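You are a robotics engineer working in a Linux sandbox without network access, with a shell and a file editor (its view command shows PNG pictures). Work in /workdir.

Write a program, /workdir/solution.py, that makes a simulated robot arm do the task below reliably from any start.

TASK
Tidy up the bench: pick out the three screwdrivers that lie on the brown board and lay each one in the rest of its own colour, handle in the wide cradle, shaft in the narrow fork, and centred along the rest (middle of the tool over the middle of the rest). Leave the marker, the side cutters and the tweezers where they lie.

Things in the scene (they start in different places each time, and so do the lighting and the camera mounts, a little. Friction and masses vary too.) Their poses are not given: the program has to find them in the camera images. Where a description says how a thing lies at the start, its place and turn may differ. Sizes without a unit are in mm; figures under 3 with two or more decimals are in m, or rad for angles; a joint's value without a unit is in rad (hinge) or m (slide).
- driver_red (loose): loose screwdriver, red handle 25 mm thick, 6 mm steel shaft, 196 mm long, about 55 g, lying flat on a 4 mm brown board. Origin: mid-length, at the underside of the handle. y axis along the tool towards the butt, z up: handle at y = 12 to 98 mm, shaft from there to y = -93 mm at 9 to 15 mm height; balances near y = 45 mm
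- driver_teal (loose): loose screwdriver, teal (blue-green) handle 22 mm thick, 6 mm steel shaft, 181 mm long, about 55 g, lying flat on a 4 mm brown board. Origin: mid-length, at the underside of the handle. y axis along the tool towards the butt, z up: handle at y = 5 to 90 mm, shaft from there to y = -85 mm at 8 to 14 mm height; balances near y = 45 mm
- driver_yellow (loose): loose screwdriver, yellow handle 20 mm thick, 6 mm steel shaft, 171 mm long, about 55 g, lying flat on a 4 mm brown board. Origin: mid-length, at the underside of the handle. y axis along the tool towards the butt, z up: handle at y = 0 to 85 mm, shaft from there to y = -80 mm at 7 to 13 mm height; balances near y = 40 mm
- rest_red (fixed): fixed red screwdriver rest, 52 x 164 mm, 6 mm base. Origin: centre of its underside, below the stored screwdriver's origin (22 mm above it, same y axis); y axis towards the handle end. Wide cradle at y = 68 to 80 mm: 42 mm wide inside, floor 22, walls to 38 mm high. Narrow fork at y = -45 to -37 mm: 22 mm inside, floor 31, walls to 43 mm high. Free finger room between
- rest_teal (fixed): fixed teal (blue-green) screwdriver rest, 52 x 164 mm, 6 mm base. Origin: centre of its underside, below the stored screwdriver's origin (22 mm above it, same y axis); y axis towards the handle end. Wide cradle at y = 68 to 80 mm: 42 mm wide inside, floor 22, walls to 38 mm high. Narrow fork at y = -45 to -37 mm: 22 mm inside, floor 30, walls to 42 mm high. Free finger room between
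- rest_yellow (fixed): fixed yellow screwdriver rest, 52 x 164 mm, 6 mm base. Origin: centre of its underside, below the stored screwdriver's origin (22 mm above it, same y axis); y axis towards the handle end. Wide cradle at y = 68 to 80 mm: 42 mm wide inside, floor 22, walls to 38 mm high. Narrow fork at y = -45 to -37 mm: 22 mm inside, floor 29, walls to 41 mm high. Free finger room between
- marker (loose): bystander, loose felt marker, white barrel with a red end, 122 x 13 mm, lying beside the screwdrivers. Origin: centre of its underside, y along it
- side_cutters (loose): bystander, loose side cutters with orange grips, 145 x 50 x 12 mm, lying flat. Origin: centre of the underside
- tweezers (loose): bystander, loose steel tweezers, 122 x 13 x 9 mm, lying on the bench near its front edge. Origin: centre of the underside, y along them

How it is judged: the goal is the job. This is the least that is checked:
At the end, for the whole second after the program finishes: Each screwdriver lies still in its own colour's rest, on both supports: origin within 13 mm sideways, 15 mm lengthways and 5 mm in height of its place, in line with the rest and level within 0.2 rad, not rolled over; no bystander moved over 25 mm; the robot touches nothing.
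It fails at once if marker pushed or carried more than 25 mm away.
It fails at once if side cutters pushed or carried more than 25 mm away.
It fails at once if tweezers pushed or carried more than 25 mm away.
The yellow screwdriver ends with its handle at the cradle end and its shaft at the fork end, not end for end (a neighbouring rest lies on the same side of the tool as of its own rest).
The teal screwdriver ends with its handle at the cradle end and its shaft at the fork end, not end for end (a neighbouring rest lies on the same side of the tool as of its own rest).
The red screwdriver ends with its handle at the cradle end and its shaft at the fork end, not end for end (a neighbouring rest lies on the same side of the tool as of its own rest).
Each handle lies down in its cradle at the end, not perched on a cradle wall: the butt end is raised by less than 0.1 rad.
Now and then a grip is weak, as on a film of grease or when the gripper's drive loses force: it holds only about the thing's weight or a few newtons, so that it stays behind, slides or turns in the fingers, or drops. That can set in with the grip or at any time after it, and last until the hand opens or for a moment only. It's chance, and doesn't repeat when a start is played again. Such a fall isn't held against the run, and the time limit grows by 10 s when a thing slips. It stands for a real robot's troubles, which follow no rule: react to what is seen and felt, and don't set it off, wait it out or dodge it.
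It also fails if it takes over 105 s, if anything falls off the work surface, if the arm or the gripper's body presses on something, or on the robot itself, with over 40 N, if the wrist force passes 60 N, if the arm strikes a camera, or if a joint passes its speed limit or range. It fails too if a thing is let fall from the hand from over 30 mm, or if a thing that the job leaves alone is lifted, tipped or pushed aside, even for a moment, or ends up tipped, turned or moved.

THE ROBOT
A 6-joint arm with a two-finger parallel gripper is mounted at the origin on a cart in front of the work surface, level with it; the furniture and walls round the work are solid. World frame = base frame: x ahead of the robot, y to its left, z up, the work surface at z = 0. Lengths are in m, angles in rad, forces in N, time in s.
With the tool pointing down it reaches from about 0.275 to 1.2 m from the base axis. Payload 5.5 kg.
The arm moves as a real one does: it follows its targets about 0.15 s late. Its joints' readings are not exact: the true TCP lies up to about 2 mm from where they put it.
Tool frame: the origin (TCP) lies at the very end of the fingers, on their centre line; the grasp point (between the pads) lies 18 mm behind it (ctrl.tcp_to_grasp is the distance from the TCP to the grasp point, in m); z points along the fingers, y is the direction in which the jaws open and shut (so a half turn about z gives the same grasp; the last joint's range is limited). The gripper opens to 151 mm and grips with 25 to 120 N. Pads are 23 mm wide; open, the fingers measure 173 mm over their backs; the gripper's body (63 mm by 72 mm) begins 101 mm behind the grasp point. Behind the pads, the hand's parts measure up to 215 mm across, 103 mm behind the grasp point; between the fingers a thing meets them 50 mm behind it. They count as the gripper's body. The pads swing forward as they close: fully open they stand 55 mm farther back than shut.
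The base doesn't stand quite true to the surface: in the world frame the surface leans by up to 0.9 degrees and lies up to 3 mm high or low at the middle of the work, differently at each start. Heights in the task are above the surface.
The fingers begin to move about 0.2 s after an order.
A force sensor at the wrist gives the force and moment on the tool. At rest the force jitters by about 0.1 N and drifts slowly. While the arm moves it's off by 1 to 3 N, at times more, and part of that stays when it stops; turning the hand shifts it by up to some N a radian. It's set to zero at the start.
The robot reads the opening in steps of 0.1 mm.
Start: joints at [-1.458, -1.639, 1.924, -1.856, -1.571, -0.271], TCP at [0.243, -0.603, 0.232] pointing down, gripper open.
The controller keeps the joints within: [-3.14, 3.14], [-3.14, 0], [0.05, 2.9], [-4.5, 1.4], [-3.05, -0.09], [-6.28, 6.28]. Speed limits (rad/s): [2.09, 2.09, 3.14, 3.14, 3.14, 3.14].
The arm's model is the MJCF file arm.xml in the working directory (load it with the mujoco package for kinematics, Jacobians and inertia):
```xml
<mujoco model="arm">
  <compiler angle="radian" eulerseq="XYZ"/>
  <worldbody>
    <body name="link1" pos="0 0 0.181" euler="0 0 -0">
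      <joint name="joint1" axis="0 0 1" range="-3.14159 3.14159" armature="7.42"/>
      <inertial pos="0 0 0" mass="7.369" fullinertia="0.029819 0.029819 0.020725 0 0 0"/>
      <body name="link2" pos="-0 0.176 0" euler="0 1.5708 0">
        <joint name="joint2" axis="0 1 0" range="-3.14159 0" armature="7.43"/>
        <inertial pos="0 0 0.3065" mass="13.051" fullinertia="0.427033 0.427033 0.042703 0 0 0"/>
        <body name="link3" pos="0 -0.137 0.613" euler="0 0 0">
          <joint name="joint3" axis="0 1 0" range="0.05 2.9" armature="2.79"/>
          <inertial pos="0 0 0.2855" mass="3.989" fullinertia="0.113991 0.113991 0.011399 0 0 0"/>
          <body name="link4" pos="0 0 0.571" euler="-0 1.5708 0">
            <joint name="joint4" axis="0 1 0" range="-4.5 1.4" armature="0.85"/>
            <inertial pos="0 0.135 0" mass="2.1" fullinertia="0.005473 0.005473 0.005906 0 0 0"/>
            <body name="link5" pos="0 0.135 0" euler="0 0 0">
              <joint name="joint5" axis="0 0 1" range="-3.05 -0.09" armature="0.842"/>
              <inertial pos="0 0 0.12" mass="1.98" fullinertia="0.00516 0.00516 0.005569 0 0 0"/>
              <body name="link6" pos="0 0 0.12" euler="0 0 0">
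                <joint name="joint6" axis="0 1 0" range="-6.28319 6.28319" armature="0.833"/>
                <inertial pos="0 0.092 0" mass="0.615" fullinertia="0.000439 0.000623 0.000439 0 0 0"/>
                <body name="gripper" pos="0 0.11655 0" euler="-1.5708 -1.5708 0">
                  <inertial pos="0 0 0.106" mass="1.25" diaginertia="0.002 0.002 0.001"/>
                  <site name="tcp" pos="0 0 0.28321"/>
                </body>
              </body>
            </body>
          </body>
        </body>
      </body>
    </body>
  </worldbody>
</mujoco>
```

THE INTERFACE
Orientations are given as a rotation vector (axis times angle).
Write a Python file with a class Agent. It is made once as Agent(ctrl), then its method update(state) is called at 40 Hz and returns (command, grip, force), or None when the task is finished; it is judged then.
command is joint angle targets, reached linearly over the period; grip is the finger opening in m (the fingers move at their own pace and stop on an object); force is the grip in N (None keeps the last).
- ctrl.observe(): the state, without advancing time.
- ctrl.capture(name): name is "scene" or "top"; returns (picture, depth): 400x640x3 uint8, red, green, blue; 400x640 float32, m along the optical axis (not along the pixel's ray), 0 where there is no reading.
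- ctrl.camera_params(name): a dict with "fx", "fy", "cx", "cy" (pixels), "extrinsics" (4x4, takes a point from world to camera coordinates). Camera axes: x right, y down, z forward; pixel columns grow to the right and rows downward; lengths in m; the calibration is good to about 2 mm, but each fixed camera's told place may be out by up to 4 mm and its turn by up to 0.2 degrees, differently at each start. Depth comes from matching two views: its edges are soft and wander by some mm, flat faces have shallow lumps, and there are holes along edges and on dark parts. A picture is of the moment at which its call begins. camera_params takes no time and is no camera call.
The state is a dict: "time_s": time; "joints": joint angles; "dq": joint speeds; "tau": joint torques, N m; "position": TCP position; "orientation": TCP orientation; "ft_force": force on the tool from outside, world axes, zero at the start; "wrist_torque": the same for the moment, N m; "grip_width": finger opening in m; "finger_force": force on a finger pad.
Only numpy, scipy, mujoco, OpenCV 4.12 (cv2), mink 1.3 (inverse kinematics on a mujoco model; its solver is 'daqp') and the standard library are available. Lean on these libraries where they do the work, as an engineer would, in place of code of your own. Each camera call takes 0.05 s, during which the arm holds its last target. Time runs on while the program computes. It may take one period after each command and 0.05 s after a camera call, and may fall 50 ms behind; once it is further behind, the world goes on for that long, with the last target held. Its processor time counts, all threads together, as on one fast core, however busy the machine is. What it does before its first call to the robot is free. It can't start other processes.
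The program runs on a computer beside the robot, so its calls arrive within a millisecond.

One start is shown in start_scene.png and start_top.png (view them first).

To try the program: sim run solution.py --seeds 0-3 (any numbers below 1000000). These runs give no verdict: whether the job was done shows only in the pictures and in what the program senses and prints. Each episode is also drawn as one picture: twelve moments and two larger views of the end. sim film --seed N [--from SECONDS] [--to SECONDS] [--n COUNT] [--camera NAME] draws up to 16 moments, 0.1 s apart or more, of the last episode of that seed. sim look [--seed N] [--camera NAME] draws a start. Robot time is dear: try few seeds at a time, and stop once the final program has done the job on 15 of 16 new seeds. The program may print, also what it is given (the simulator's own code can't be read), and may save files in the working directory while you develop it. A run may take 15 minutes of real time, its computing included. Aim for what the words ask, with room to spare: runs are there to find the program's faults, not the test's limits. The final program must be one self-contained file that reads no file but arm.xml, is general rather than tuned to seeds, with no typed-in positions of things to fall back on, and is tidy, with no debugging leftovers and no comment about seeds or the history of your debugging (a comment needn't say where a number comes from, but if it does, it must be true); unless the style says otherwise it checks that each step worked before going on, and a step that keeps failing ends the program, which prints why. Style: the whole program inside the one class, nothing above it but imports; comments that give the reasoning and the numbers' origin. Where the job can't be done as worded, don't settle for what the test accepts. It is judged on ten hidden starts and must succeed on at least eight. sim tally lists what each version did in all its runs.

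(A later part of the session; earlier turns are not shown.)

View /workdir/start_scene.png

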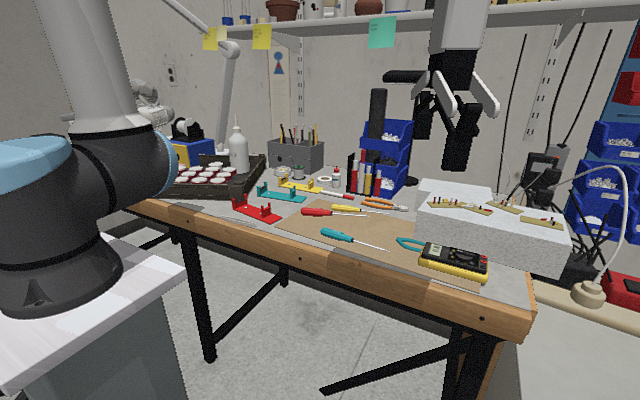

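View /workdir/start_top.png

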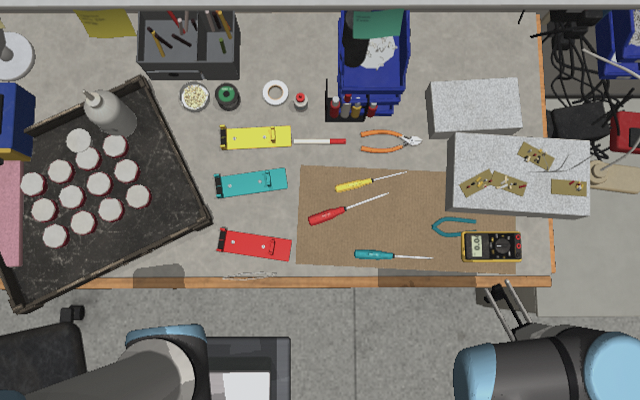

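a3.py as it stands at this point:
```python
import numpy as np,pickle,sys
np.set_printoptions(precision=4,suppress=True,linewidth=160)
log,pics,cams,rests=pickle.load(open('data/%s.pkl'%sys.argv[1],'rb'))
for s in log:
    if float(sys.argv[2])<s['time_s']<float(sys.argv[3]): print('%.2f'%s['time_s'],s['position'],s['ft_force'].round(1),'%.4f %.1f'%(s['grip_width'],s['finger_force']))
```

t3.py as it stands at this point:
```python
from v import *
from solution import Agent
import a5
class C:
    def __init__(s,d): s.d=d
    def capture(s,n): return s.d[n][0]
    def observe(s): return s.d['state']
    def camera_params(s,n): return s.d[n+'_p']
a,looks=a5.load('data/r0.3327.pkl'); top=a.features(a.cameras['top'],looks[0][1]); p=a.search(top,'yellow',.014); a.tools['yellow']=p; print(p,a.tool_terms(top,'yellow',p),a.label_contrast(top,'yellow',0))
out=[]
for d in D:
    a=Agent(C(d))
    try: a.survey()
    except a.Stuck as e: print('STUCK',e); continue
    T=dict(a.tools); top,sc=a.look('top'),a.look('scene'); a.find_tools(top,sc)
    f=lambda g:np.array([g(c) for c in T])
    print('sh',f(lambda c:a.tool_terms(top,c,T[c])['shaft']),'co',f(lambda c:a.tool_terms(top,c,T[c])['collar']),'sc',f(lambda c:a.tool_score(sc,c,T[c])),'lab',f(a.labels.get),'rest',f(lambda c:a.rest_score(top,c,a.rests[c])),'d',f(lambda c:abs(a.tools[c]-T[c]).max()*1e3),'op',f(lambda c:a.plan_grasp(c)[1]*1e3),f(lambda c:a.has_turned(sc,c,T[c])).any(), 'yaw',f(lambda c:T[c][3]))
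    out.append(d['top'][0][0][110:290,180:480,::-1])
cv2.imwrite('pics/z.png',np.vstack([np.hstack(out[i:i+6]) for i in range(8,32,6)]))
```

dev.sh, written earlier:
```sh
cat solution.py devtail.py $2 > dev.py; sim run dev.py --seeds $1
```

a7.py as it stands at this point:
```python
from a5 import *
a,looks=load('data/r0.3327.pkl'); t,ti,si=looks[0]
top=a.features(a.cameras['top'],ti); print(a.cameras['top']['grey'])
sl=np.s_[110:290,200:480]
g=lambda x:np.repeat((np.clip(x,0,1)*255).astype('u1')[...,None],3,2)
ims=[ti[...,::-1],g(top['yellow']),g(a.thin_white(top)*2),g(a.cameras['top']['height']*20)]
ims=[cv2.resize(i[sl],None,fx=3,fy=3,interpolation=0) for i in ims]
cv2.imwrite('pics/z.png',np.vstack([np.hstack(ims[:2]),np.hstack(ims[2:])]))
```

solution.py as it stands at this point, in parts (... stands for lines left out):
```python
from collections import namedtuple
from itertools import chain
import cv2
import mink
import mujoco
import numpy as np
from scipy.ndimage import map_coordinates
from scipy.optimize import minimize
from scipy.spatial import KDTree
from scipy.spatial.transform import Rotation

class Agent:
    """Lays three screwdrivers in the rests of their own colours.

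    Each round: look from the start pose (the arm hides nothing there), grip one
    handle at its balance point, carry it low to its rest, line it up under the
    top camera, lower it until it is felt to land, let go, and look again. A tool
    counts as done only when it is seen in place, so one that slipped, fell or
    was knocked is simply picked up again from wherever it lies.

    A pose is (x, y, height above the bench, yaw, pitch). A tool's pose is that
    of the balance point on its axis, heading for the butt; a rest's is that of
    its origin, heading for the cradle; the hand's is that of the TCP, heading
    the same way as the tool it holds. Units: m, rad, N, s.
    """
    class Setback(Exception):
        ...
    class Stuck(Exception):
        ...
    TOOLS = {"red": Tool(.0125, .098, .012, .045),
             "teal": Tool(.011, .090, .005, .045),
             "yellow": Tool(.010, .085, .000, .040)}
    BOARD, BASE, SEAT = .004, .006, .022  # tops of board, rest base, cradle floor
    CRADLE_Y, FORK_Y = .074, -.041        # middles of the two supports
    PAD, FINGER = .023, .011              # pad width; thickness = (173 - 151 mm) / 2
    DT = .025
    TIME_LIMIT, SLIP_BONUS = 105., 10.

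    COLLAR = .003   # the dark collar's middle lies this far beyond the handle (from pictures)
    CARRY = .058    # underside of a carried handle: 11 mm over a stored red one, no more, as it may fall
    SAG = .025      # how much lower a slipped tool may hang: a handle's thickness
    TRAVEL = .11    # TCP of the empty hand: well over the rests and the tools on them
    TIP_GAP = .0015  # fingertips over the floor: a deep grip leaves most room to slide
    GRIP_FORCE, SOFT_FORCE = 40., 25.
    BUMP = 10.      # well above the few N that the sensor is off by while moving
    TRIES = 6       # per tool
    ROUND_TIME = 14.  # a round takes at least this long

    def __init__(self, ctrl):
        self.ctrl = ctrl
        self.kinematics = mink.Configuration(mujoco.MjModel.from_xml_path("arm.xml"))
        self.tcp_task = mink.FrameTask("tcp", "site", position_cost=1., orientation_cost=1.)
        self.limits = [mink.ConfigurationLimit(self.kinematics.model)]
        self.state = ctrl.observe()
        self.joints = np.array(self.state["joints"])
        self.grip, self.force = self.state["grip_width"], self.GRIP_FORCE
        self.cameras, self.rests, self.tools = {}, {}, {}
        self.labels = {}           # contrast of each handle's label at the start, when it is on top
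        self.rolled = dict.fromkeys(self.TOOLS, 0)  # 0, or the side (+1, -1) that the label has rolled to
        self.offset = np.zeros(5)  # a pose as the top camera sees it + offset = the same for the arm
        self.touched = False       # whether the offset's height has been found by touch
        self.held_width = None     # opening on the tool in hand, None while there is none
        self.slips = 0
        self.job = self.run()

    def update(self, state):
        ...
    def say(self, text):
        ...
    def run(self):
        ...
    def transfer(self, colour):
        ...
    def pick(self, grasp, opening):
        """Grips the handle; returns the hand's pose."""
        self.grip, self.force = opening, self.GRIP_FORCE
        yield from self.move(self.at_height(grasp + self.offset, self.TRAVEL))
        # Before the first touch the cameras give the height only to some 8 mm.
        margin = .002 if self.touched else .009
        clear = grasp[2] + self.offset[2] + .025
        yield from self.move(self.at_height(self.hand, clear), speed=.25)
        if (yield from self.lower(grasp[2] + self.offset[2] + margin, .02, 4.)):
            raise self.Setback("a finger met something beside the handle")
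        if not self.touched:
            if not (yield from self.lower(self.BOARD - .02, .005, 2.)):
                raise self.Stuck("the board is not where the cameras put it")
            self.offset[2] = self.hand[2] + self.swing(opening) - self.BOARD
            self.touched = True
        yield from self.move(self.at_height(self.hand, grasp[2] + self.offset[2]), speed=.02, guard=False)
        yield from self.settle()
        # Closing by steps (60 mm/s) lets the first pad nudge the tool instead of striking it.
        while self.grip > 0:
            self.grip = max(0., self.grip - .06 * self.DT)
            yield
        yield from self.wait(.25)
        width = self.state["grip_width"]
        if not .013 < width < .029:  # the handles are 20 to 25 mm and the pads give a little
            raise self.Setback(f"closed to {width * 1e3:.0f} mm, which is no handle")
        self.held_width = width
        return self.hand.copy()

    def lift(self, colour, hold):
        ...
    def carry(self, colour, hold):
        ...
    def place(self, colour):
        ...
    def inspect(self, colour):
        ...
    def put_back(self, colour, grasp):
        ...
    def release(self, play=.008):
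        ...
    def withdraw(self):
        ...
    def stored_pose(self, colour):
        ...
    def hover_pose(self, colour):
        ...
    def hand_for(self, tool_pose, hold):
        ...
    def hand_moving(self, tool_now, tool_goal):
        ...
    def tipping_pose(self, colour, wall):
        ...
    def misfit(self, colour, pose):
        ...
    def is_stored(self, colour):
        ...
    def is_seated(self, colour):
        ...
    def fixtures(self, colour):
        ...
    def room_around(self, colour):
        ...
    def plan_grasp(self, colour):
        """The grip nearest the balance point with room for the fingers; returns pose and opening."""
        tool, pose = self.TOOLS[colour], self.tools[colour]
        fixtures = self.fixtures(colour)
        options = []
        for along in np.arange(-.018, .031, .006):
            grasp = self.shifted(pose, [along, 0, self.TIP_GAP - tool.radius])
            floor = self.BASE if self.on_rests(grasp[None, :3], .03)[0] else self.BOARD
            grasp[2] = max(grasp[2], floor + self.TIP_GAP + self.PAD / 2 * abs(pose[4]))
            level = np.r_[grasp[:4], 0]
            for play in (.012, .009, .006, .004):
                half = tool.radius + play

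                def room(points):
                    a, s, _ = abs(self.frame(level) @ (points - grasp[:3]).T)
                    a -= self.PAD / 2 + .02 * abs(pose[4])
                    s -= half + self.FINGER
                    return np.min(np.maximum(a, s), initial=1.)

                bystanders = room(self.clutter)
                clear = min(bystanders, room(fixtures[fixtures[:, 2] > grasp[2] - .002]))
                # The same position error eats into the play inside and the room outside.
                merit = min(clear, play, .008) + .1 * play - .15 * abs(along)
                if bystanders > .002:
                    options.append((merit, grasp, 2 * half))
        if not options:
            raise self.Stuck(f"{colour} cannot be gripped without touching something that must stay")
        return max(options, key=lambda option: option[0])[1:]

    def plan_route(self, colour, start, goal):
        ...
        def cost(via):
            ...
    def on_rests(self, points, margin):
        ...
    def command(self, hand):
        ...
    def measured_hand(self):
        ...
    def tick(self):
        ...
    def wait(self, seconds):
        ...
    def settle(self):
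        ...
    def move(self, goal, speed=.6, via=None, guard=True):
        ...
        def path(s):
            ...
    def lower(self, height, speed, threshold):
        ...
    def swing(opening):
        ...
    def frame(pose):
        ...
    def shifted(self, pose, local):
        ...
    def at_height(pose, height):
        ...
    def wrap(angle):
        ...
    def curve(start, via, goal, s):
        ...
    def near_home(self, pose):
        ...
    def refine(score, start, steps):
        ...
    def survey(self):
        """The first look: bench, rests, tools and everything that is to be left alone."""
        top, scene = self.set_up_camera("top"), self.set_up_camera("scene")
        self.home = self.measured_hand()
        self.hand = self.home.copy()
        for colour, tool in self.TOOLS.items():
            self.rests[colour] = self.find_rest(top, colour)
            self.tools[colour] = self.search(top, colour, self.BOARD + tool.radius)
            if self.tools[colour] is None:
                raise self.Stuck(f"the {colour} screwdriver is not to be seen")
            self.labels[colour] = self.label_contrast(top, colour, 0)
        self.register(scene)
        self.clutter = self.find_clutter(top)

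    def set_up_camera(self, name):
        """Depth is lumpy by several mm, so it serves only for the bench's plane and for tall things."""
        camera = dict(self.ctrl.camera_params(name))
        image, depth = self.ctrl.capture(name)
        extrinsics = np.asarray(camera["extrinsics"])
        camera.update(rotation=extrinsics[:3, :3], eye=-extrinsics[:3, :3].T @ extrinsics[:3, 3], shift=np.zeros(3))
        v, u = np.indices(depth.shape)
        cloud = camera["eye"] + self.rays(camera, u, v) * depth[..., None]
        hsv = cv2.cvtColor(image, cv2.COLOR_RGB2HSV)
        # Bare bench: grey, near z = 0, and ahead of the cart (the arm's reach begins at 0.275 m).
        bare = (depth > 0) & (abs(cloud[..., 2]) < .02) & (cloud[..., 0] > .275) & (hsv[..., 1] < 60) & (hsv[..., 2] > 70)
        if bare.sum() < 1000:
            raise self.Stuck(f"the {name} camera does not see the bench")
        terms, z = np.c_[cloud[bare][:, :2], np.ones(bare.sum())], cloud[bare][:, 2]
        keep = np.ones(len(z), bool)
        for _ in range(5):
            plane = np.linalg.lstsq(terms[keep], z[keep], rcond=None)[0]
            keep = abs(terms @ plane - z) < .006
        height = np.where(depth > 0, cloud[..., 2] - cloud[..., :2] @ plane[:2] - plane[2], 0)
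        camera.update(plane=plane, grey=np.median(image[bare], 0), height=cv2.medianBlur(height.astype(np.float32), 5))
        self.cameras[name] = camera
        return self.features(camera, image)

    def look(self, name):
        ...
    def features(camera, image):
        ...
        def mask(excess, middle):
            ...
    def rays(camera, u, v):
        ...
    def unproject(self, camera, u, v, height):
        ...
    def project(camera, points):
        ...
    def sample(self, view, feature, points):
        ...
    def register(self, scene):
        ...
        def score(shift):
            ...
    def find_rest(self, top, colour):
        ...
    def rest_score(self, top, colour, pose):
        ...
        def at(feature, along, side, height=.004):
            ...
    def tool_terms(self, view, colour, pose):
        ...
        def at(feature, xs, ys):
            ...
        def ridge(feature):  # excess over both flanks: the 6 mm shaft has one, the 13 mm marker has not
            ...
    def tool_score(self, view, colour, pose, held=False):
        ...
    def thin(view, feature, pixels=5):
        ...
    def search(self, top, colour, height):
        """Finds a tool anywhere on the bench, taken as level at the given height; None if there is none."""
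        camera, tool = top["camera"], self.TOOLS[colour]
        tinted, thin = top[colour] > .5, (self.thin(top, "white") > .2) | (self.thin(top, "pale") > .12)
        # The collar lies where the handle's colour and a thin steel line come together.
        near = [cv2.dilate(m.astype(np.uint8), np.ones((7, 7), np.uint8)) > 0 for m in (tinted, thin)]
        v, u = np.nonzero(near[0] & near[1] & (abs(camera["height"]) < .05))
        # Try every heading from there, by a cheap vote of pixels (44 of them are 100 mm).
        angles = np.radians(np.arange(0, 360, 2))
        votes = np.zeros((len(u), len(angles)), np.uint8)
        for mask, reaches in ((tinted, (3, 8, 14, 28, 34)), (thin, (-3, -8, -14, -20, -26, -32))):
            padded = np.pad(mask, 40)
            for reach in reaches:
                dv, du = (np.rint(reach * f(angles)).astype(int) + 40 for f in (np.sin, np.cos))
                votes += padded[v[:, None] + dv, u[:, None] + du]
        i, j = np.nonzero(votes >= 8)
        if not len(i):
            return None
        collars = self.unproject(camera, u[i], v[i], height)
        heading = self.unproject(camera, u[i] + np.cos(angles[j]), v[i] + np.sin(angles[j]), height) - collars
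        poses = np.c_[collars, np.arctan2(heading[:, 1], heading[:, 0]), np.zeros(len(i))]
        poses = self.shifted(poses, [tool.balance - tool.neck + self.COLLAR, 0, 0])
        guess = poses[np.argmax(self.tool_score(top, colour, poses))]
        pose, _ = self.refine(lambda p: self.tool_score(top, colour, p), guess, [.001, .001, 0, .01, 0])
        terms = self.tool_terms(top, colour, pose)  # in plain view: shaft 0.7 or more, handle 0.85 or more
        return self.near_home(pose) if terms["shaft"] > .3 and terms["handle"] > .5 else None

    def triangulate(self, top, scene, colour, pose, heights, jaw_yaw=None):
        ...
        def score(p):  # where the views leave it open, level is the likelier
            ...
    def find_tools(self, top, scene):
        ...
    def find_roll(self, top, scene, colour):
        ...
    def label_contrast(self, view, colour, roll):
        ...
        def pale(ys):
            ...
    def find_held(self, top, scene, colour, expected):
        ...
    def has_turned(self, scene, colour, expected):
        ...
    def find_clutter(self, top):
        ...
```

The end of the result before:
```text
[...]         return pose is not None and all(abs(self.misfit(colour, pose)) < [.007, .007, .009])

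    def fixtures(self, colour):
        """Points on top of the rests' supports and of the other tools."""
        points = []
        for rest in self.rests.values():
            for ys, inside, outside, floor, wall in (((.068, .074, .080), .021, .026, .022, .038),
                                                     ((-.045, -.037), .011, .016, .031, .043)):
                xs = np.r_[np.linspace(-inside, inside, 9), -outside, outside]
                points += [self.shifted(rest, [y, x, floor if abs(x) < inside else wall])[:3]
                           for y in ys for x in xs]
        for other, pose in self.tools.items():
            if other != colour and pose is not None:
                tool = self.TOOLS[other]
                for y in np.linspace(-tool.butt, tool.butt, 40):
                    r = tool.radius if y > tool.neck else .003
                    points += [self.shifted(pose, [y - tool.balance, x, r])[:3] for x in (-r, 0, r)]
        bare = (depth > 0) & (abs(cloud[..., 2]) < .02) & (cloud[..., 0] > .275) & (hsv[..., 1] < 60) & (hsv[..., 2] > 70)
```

```bash
cd /workdir; python - <<'E'
s=open('solution.py').read()
def rep(a,b):
    global s
    assert s.count(a)==1,a
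    s=s.replace(a,b)
rep('''        for along in np.arange(-.018, .031, .006):
''','''        # Nearer the butt a pad would land on the cradle; nearer the shaft it would leave the handle.
        for along in (-.018, -.012, -.006, 0, .006):
''')
rep('''        bare = (depth > 0) & (abs(cloud[..., 2]) < .02) & (cloud[..., 0] > .275) & (hsv[..., 1] < 60) & (hsv[..., 2] > 70)
''','''        bare = (hsv[..., 1] < 60) & (hsv[..., 2] > 70)
        bare &= (depth > 0) & (abs(cloud[..., 2]) < .02) & (cloud[..., 0] > .275)
''')
rep("# in plain view: shaft 0.7 or more, handle 0.85 or more","# a true fit: shaft about 0.8 (0.45 in shadow), handle 0.9")
a=s.index("    COLLAR = "); b=s.index("    def __init__")
s=s[:a]+'''    COLLAR = .003     # the dark collar's middle lies this far beyond the handle (from pictures)
    CARRY = .058      # underside of a carried handle: 11 mm over a stored red one, no more, as it may fall
    SAG = .025        # how much lower a slipped tool may hang: a handle's thickness
    TRAVEL = .11      # TCP of the empty hand: well over the rests and the tools on them
    TIP_GAP = .0015   # fingertips over the floor: a deep grip leaves most room to slide
    GRIP_FORCE = 40.  # ample for a 55 g tool
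    SOFT_FORCE = 25.  # the gripper's least
    BUMP = 10.        # well above the few N that the sensor is off by while moving
    TRIES = 6         # per tool: a fall may cost three more rounds to roll the tool upright
    ROUND_TIME = 14.  # a full round takes at least this long

'''+s[b:]
a=s.index("        self.cameras, self.rests"); b=s.index("        self.job = ")
s=s[:a]+'''        self.cameras, self.rests, self.tools = {}, {}, {}
        self.home = self.hand = None  # the hand's start pose and its present target
        self.clutter = None           # points on the things that must stay
        self.labels = {}              # contrast of each handle's label at the start, when it is on top
        self.rolled = dict.fromkeys(self.TOOLS, 0)  # 0, or the side (+1, -1) that the label has rolled to
        self.offset = np.zeros(5)     # a pose as the top camera sees it + offset = the same for the arm
        self.touched = False          # whether the offset's height has been found by touch
        self.held_width = None        # opening on the tool in hand, None while there is none
        self.slips = 0                # each one lengthens the time limit
'''+s[b:]
rep("counts as done only when it is seen in place, so one that slipped, fell or\n    was knocked is simply picked up again from wherever it lies.","counts as done only when it is seen in place with its label up, so one that\n    slipped, fell, rolled or was knocked is picked up again from wherever it lies.")
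open('solution.py','w').write(s)
E
sim run solution.py --seeds 200-207
cat > ends.py <<'E'
import cv2,glob,sys,os,numpy as np
o=[]
for s in range(int(sys.argv[1]),int(sys.argv[1])+8):
    im=cv2.imread(max(glob.glob(f'pics/film_*_{s}.png'),key=os.path.getmtime))
    a=np.hstack([cv2.resize(im[790:1000,140:440],(600,420),interpolation=2),cv2.resize(im[830:970,780:910],(390,420),interpolation=2)]); cv2.putText(a,str(s),(5,20),0,.7,(255,255,255),2); o.append(a)
cv2.imwrite('pics/z.png',np.vstack([np.hstack(o[i:i+2]) for i in range(0,8,2)]))
E
python ends.py 200
```

View /workdir/pics/z.png

```text
seed 200: ran (65.46 s, 1.88 s of it while the program computed)
  peaks (forces smoothed over 0.04 s; joint_speed as a share of its limit): {'wrist_N': 10.2, 'joint_speed': 0.5}
  printed:
     45.5 s  red: the grip went weak on lifting
     63.9 s  all three screwdrivers are seen in their rests
seed 201: ran (56.03 s, 1.55 s of it while the program computed)
  peaks (forces smoothed over 0.04 s; joint_speed as a share of its limit): {'wrist_N': 13.38, 'joint_speed': 0.5}
  printed:
     54.5 s  all three screwdrivers are seen in their rests
seed 202: ran (54.71 s, 1.66 s of it while the program computed)
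  peaks (forces smoothed over 0.04 s; joint_speed as a share of its limit): {'wrist_N': 10.72, 'joint_speed': 0.5}
  printed:
     53.2 s  all three screwdrivers are seen in their rests
seed 203: ran (52.39 s, 1.64 s of it while the program computed)
  peaks (forces smoothed over 0.04 s; joint_speed as a share of its limit): {'wrist_N': 9.26, 'joint_speed': 0.49}
  printed:
     50.8 s  all three screwdrivers are seen in their rests
seed 204: ran (41.13 s, 3.73 s of it while the program computed)
  peaks (forces smoothed over 0.04 s; joint_speed as a share of its limit): {'wrist_N': 27.08, 'joint_speed': 0.46}
  printed:
      4.1 s  yellow: a finger met something beside the handle
     10.7 s  yellow: a finger met something beside the handle
     17.3 s  yellow: a finger met something beside the handle
     23.8 s  yellow: a finger met something beside the handle
     30.3 s  yellow: a finger met something beside the handle
     36.8 s  yellow: a finger met something beside the handle
     39.2 s  giving up: yellow is not in its rest after 6 tries
seed 205: ran (53.98 s, 1.65 s of it while the program computed)
  peaks (forces smoothed over 0.04 s; joint_speed as a share of its limit): {'wrist_N': 12.82, 'joint_speed': 0.49}
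  printed:
     44.6 s  teal: slipped in the fingers, carrying it higher
     52.4 s  all three screwdrivers are seen in their rests
seed 206: ran (53.61 s, 1.56 s of it while the program computed)
  peaks (forces smoothed over 0.04 s; joint_speed as a share of its limit): {'wrist_N': 9.74, 'joint_speed': 0.53}
  printed:
     52.1 s  all three screwdrivers are seen in their rests
seed 207: ran (57.32 s, 1.59 s of it while the program computed)
  peaks (forces smoothed over 0.04 s; joint_speed as a share of its limit): {'wrist_N': 11.57, 'joint_speed': 0.54}
  printed:
     55.8 s  all three screwdrivers are seen in their rests
seed 200 drawn, picture: /workdir/pics/film_62_200.png
seed 201 drawn, picture: /workdir/pics/film_62_201.png
seed 202 drawn, picture: /workdir/pics/film_62_202.png
seed 203 drawn, picture: /workdir/pics/film_62_203.png
seed 204 drawn, picture: /workdir/pics/film_62_204.png
seed 205 drawn, picture: /workdir/pics/film_62_205.png
seed 206 drawn, picture: /workdir/pics/film_62_206.png
seed 207 drawn, picture: /workdir/pics/film_62_207.png
8 run
```

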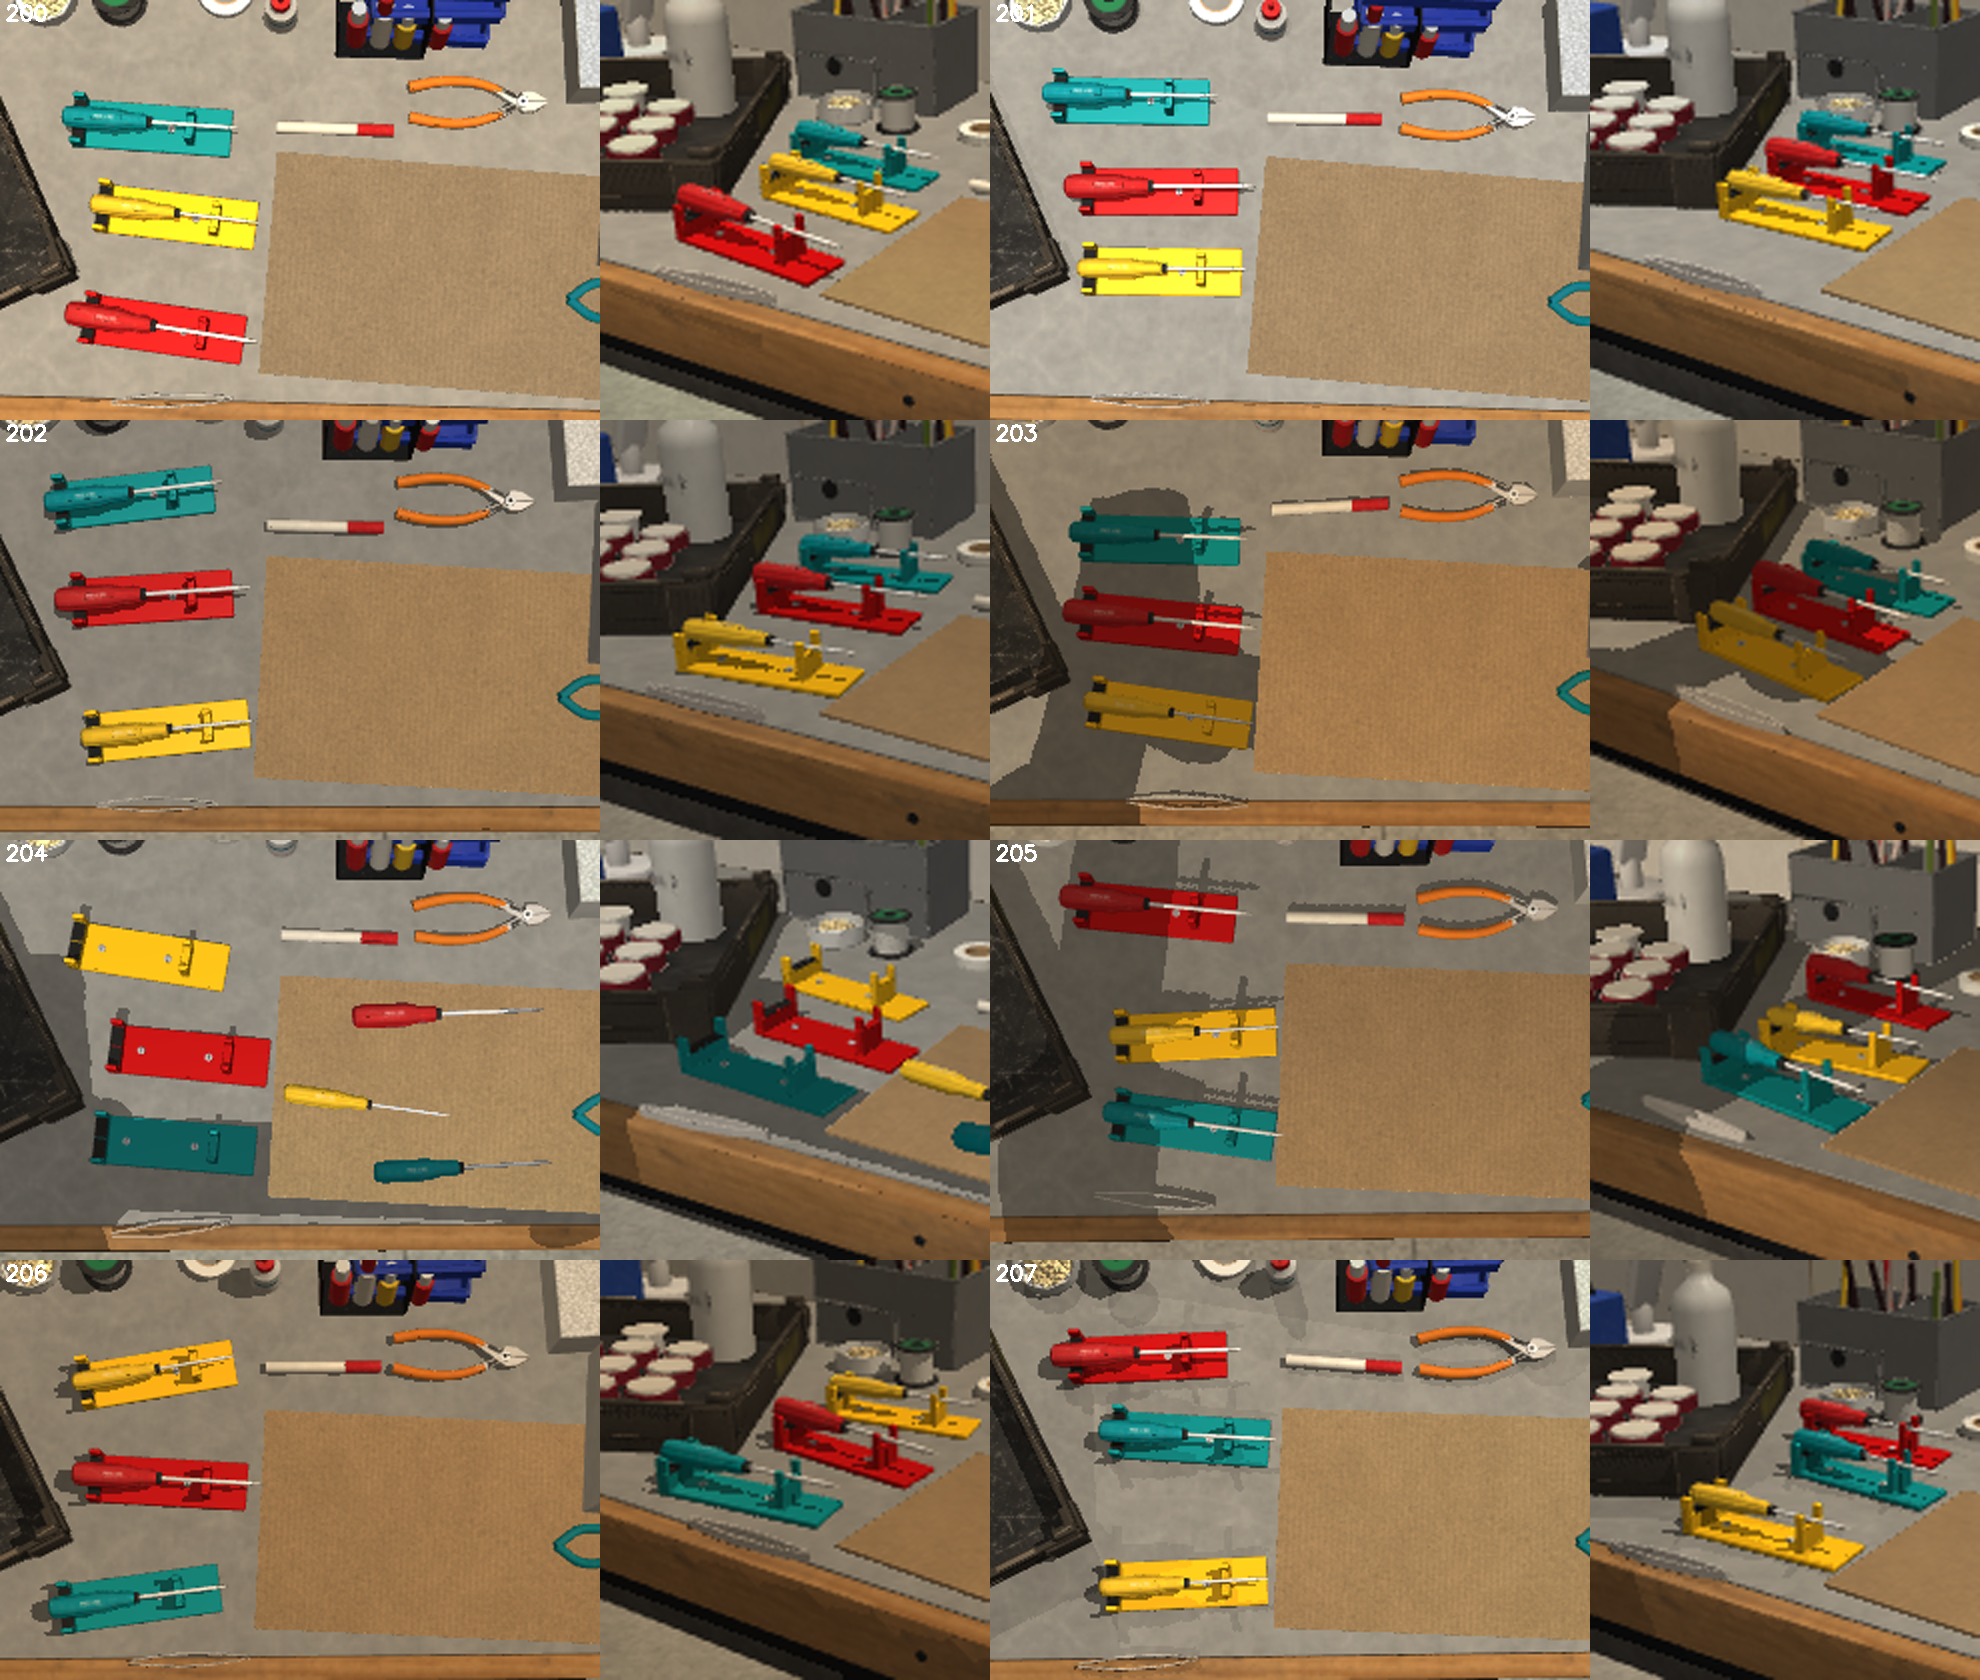

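```bash
cd /workdir; echo "Agent.TRIES=1" > one.py; sh dev.sh 204 one.py; f=$(ls -t data/r*|head -1); f=$(basename $f .pkl); python a3.py $f 3.2 4.3 | awk 'NR%2==0'; python -c "
import pickle;l,p,c,r=pickle.load(open('data/$f.pkl','rb'))
for n in c: print(c[n]['plane'],c[n]['plane']@[.49,-.29,1],c[n]['shift'],c[n]['grey'])
import cv2,numpy as np
cv2.imwrite('pics/z.png',np.hstack([cv2.imdecode(p[0][2],1)[...,::-1],cv2.applyColorMap(np.clip((c['top']['height']+.02)/.05*255,0,255).astype('u1'),cv2.COLORMAP_TURBO)]))"
```

View /workdir/pics/z.png

```text
seed 204: ran (8.39 s, 0.99 s of it while the program computed)
  peaks (forces smoothed over 0.04 s; joint_speed as a share of its limit): {'wrist_N': 27.07, 'joint_speed': 0.46}
  printed:
      3.9 s    peak 34 N
      4.1 s    lower v=0.02 contact=True above limit 1.1
      4.1 s  yellow: a finger met something beside the handle
      6.5 s    red:[ 0.579 -0.36   0.016  1.607  0.   ] r0/1.0 teal:[ 0.419 -0.372  0.015  1.629  0.   ] r0/1.0 yellow:[ 0.492 -0.28   0.014  1.43   0.   ] r0/1.0
      6.5 s  giving up: yellow is not in its rest after 1 tries
    r0.3361
seed 204 drawn, picture: /workdir/pics/film_63_204.png
1 run
3.23 [ 0.4924 -0.2795  0.0152] [ 0.  -0.1  0.3] 0.0440 0.0
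3.28 [ 0.4924 -0.2795  0.0142] [0.3 0.1 0.3] 0.0440 0.0
3.33 [ 0.4924 -0.2795  0.0132] [ 0.1 -0.1 -0.1] 0.0440 0.0
3.38 [ 0.4924 -0.2795  0.0122] [ 0.3 -0.2 -0.1] 0.0440 0.0
3.43 [ 0.4924 -0.2795  0.0113] [ 0.6 -0.3 -0.1] 0.0440 0.0
3.48 [ 0.4924 -0.2795  0.0103] [ 0.4 -0.5 -0.1] 0.0440 0.0
3.53 [ 0.4924 -0.2795  0.0093] [-0.  -0.3  0.3] 0.0440 0.0
3.58 [ 0.4924 -0.2795  0.0083] [-0.4 -0.1 -0. ] 0.0440 0.0
3.63 [ 0.4924 -0.2795  0.0073] [-0.2 -0.4  0.1] 0.0440 0.0
3.68 [ 0.4924 -0.2795  0.0063] [ 0.  -0.6  0.3] 0.0440 0.0
3.73 [ 0.4924 -0.2795  0.0053] [ 0.2 -0.6 -0.3] 0.0440 0.0
3.78 [ 0.4924 -0.2795  0.0043] [ 0.1 -0.4 -0.4] 0.0440 0.0
3.83 [ 0.4924 -0.2795  0.0033] [ 0.5 -0.5 -0.5] 0.0440 0.0
3.88 [ 0.4925 -0.2796  0.003 ] [-8.5 10.3 31. ] 0.0440 15.6
3.93 [ 0.4924 -0.2795  0.0033] [-2.1  2.4  2. ] 0.0440 1.4
3.98 [ 0.4924 -0.2795  0.004 ] [ 0.2 -0.2  0.6] 0.0440 0.0
4.03 [ 0.4925 -0.2797  0.0042] [ 0.2 -0.4  0.4] 0.0440 0.0
4.08 [ 0.4925 -0.2796  0.0038] [ 0.3 -0.3 -0.3] 0.0440 0.0
4.13 [ 0.4924 -0.2795  0.0034] [-0.3 -0.7 -0.1] 0.0440 0.0
4.18 [ 0.4924 -0.2795  0.0033] [ 0.2 -0.4 -0.1] 0.0440 0.2
4.23 [ 0.4923 -0.2794  0.0037] [-0.1 -0.3 -0.9] 0.0440 0.0
4.28 [ 0.4921 -0.2793  0.0056] [ 0.7  0.1 -1.5] 0.0440 0.0
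[ 0.00297983  0.00672492 -0.01214356] -0.012633670215240459 [0. 0. 0.] [155. 153. 145.]
[ 0.00509975  0.0088106  -0.00100811] -0.0010643013561977023 [ 0.00517763  0.00557699 -0.00422343] [153. 150. 144.]
```

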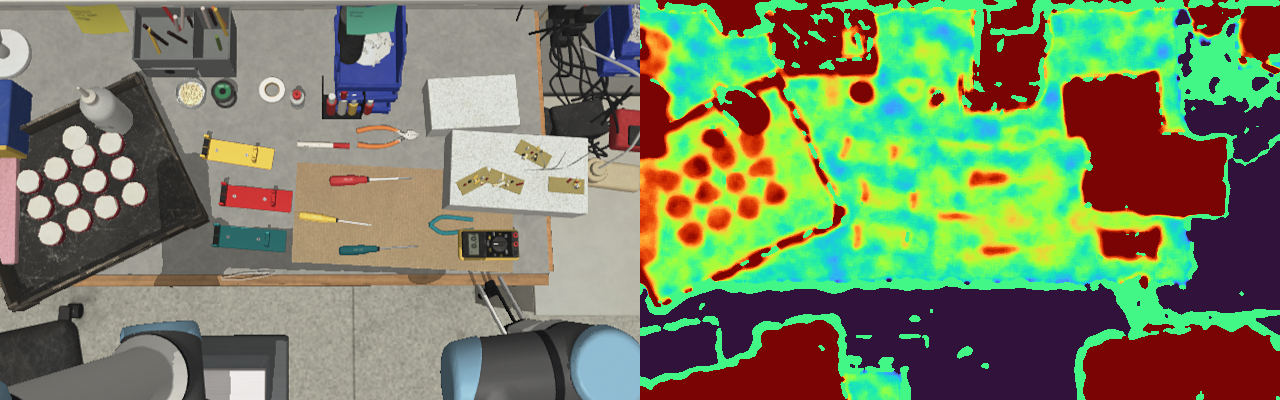

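```bash
cd /workdir; python - <<'E'
s=open('solution.py').read()
def rep(a,b):
    global s
    assert s.count(a)==1,a
    s=s.replace(a,b)
a=s.index("        self.home = self.measured_hand()"); b=s.index("    def set_up_camera")
s=s[:a]+'''        self.home = self.measured_hand()
        self.find_at_start(top)
        # Depth can be out by 15 mm overall, whereas the bench is within 3 mm of z = 0 at the
        # middle of the work. Correcting its level moves everything a little, so measure again.
        middle = np.mean([*self.rests.values(), *self.tools.values()], 0)
        level = top["camera"]["plane"] @ [*middle[:2], 1]
        top["camera"]["plane"][2] += np.clip(level, -.003, .003) - level
        self.find_at_start(top)
        self.home, self.hand = self.measured_hand(), self.measured_hand()
        self.register(scene)
        self.clutter = self.find_clutter(top)

    def find_at_start(self, top):
        for colour, tool in self.TOOLS.items():
            self.rests[colour] = self.find_rest(top, colour)
            self.tools[colour] = self.search(top, colour, self.BOARD + tool.radius)
            if self.tools[colour] is None:
                raise self.Stuck(f"the {colour} screwdriver is not to be seen")
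            self.labels[colour] = self.label_contrast(top, colour, 0)

'''+s[b:]
rep('''        # Before the first touch the cameras give the height only to some 8 mm.
        margin = .002 if self.touched else .009''','''        # Before the first touch the height is known only to 8 mm (bench: twice 3, arm: 2).
        margin = .002 if self.touched else .008''')
open('solution.py','w').write(s)
E
python t3.py | awk '{print substr($0,1,150)}' | tail -32 | cut -c1-20,42-64,87-150 | head -32; sh dev.sh 204
```

```text
sh [0.81 0.82 0.76] c [2.   2.03 1.51] lab [0.93 0.93 0.87] d [0. 0. 0.] op [49. 46. 44.] False yaw [1.69 1
sh [0.81 0.82 0.77] c [1.98 1.71 1.89] lab [0.93 0.94 0.9 ] d [0. 0. 0.] op [49. 46. 44.] False yaw [1.4  1
sh [0.84 0.85 0.78] c [1.93 1.72 1.88] lab [0.93 0.94 0.93] d [0. 0. 0.] op [49. 46. 44.] False yaw [1.54 1
sh [0.83 0.83 0.76] c [1.83 1.58 1.7 ] lab [0.95 0.96 0.88] d [0. 0. 0.] op [49. 46. 44.] False yaw [1.49 1
sh [0.75 0.73 0.67] c [1.94 1.5  1.8 ] lab [0.93 0.94 0.88] d [0. 0. 0.] op [49. 46. 44.] False yaw [1.6  1
sh [0.76 0.72 0.69] c [1.84 1.59 1.73] lab [0.91 0.95 0.94] d [0. 0. 0.] op [49. 46. 44.] False yaw [1.5  1
sh [0.72 0.77 0.72] c [1.63 1.76 1.83] lab [0.91 0.93 0.92] d [0. 0. 0.] op [49. 46. 44.] False yaw [1.83 1
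sh [0.82 0.8  0.73] c [1.72 1.78 1.69] lab [0.96 0.98 0.96] d [0. 0. 0.] op [49. 46. 44.] False yaw [1.74 1
sh [0.85 0.83 0.7 ] c [1.93 1.79 1.8 ] lab [0.94 0.94 0.84] d [0. 0. 0.] op [49. 46. 44.] False yaw [1.51 1
sh [0.78 0.74 0.74] c [1.78 1.56 1.87] lab [0.9  0.91 0.86] d [0. 0. 0.] op [49. 46. 44.] False yaw [1.87 1
sh [0.82 0.81 0.76] c [1.87 1.84 1.8 ] lab [1.02 0.94 0.9 ] d [0. 0. 0.] op [49. 46. 44.] False yaw [1.38 1
sh [0.82 0.77 0.75] c [1.87 1.98 1.68] lab [0.95 0.94 0.95] d [0. 0. 0.] op [49. 46. 44.] False yaw [1.69 1
sh [0.82 0.81 0.76] c [1.73 1.93 1.86] lab [0.92 0.96 0.9 ] d [0. 0. 0.] op [43. 46. 44.] False yaw [1.76 1
sh [0.87 0.73 0.85] c [2.06 2.05 1.97] lab [0.95 0.97 0.9 ] d [0. 0. 0.] op [49. 46. 44.] False yaw [1.44 1
sh [0.81 0.81 0.75] c [1.73 1.83 1.6 ] lab [0.94 0.95 0.94] d [0. 0. 0.] op [49. 46. 44.] False yaw [1.81 1
sh [0.79 0.78 0.73] c [1.52 2.04 1.89] lab [0.96 0.97 0.95] d [0. 0. 0.] op [49. 46. 44.] False yaw [1.65 1
sh [0.84 0.82 0.77] c [1.89 1.79 1.83] lab [0.95 0.95 0.91] d [0. 0. 0.] op [49. 46. 44.] False yaw [1.45 1
sh [0.83 0.8  0.76] c [2.07 2.   1.6 ] lab [0.96 0.98 0.91] d [0. 0. 0.] op [49. 46. 44.] False yaw [1.38 1
sh [0.81 0.81 0.72] c [2.03 2.08 1.86] lab [0.94 0.96 0.84] d [0. 0. 0.] op [49. 46. 44.] False yaw [1.62 1
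sh [0.86 0.88 0.82] c [2.25 2.18 2.27] lab [1.   0.97 0.86] d [0. 0. 0.] op [49. 46. 44.] False yaw [1.31 1
sh [0.82 0.8  0.75] c [1.75 1.95 1.94] lab [0.88 0.93 0.93] d [0. 0. 0.] op [49. 46. 44.] False yaw [1.79 1
sh [0.84 0.83 0.78] c [1.92 2.08 1.86] lab [0.92 0.94 0.91] d [0. 0. 0.] op [49. 46. 44.] False yaw [1.48 1
sh [0.74 0.77 0.69] c [1.65 1.95 1.87] lab [0.93 0.94 0.93] d [0. 0. 0.] op [49. 46. 44.] False yaw [1.13 1
sh [0.8  0.78 0.74] c [1.85 1.88 1.62] lab [0.89 0.95 0.84] d [0. 0. 0.] op [43. 40. 44.] False yaw [1.36 1
sh [0.75 0.76 0.7 ] c [1.99 2.07 1.89] lab [0.92 0.94 0.87] d [0. 0. 0.] op [49. 46. 44.] False yaw [1.76 1
sh [0.85 0.82 0.79] c [2.13 2.25 1.95] lab [0.93 0.93 0.88] d [0. 0. 0.] op [49. 40. 44.] False yaw [1.61 1
sh [0.84 0.63 0.74] c [1.97 1.62 1.79] lab [0.93 0.95 0.95] d [0. 0. 0.] op [49. 46. 44.] False yaw [1.9  2
sh [0.84 0.84 0.78] c [1.77 2.04 1.35] lab [0.95 0.91 0.9 ] d [0. 0. 0.] op [49. 46. 44.] False yaw [1.18 1
sh [0.8  0.79 0.6 ] c [1.86 2.03 1.45] lab [0.9  0.95 0.95] d [0. 0. 0.] op [49. 46. 44.] False yaw [1.45 1
sh [0.83 0.81 0.74] c [2.14 2.21 2.05] lab [0.85 0.88 0.8 ] d [0. 0. 0.] op [49. 46. 44.] False yaw [1.44 1
sh [0.83 0.79 0.75] c [2.02 1.6  1.77] lab [0.89 0.88 0.87] d [0. 0. 0.] op [49. 46. 44.] False yaw [1.67 1
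sh [0.81 0.69 0.61] c [1.85 1.87 1.71] lab [0.97 0.96 0.87] d [0. 0. 0.] op [49. 46. 44.] False yaw [1.72 1
seed 204: ran (52.76 s, 1.93 s of it while the program computed)
  peaks (forces smoothed over 0.04 s; joint_speed as a share of its limit): {'wrist_N': 12.31, 'joint_speed': 0.48}
  printed:
      6.1 s    peak 17 N
      6.2 s    lower v=0.005 contact=True above limit 22.6
     11.5 s    held yellow [0.0061 0.0004 0.0003 0.     0.0002] off [0.     0.     0.0057] w 0.0164 sh 0.89 co 0.64
     15.2 s    lower v=0.007 contact=True above limit 5.9
     19.0 s    red:[ 0.577 -0.359  0.016  1.608  0.   ] r0/1.0 teal:[ 0.418 -0.372  0.015  1.63   0.   ] r0/1.0 yellow:[-0.5  0.7 -0. ] r0/1.0
     28.2 s    held red [-0.0004  0.0026  0.0005  0.      0.    ] off [-0.0058  0.001   0.0057] w 0.0217 sh 0.92 co 0.58
     31.8 s    lower v=0.007 contact=True above limit 6.2
     35.3 s    red:[-0.9 -0.   0.5] r0/1.0 teal:[ 0.418 -0.372  0.015  1.63   0.   ] r0/1.0 yellow:[-0.5  0.7  0. ] r0/1.0
     44.3 s    held teal [-0.0005  0.0022  0.0015  0.      0.0099] off [-0.0051  0.0009  0.0057] w 0.0190 sh 0.89 co 0.53
     47.8 s    lower v=0.007 contact=True above limit 7.2
     51.2 s    red:[-0.9 -0.1  0.5] r0/1.0 teal:[ 0.  -0.9 -0.4] r0/0.9 yellow:[-0.5  0.8 -0.1] r0/1.0
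     51.2 s  all three screwdrivers are seen in their rests
    r0.3361
seed 204 drawn, picture: /workdir/pics/film_64_204.png
1 run
```

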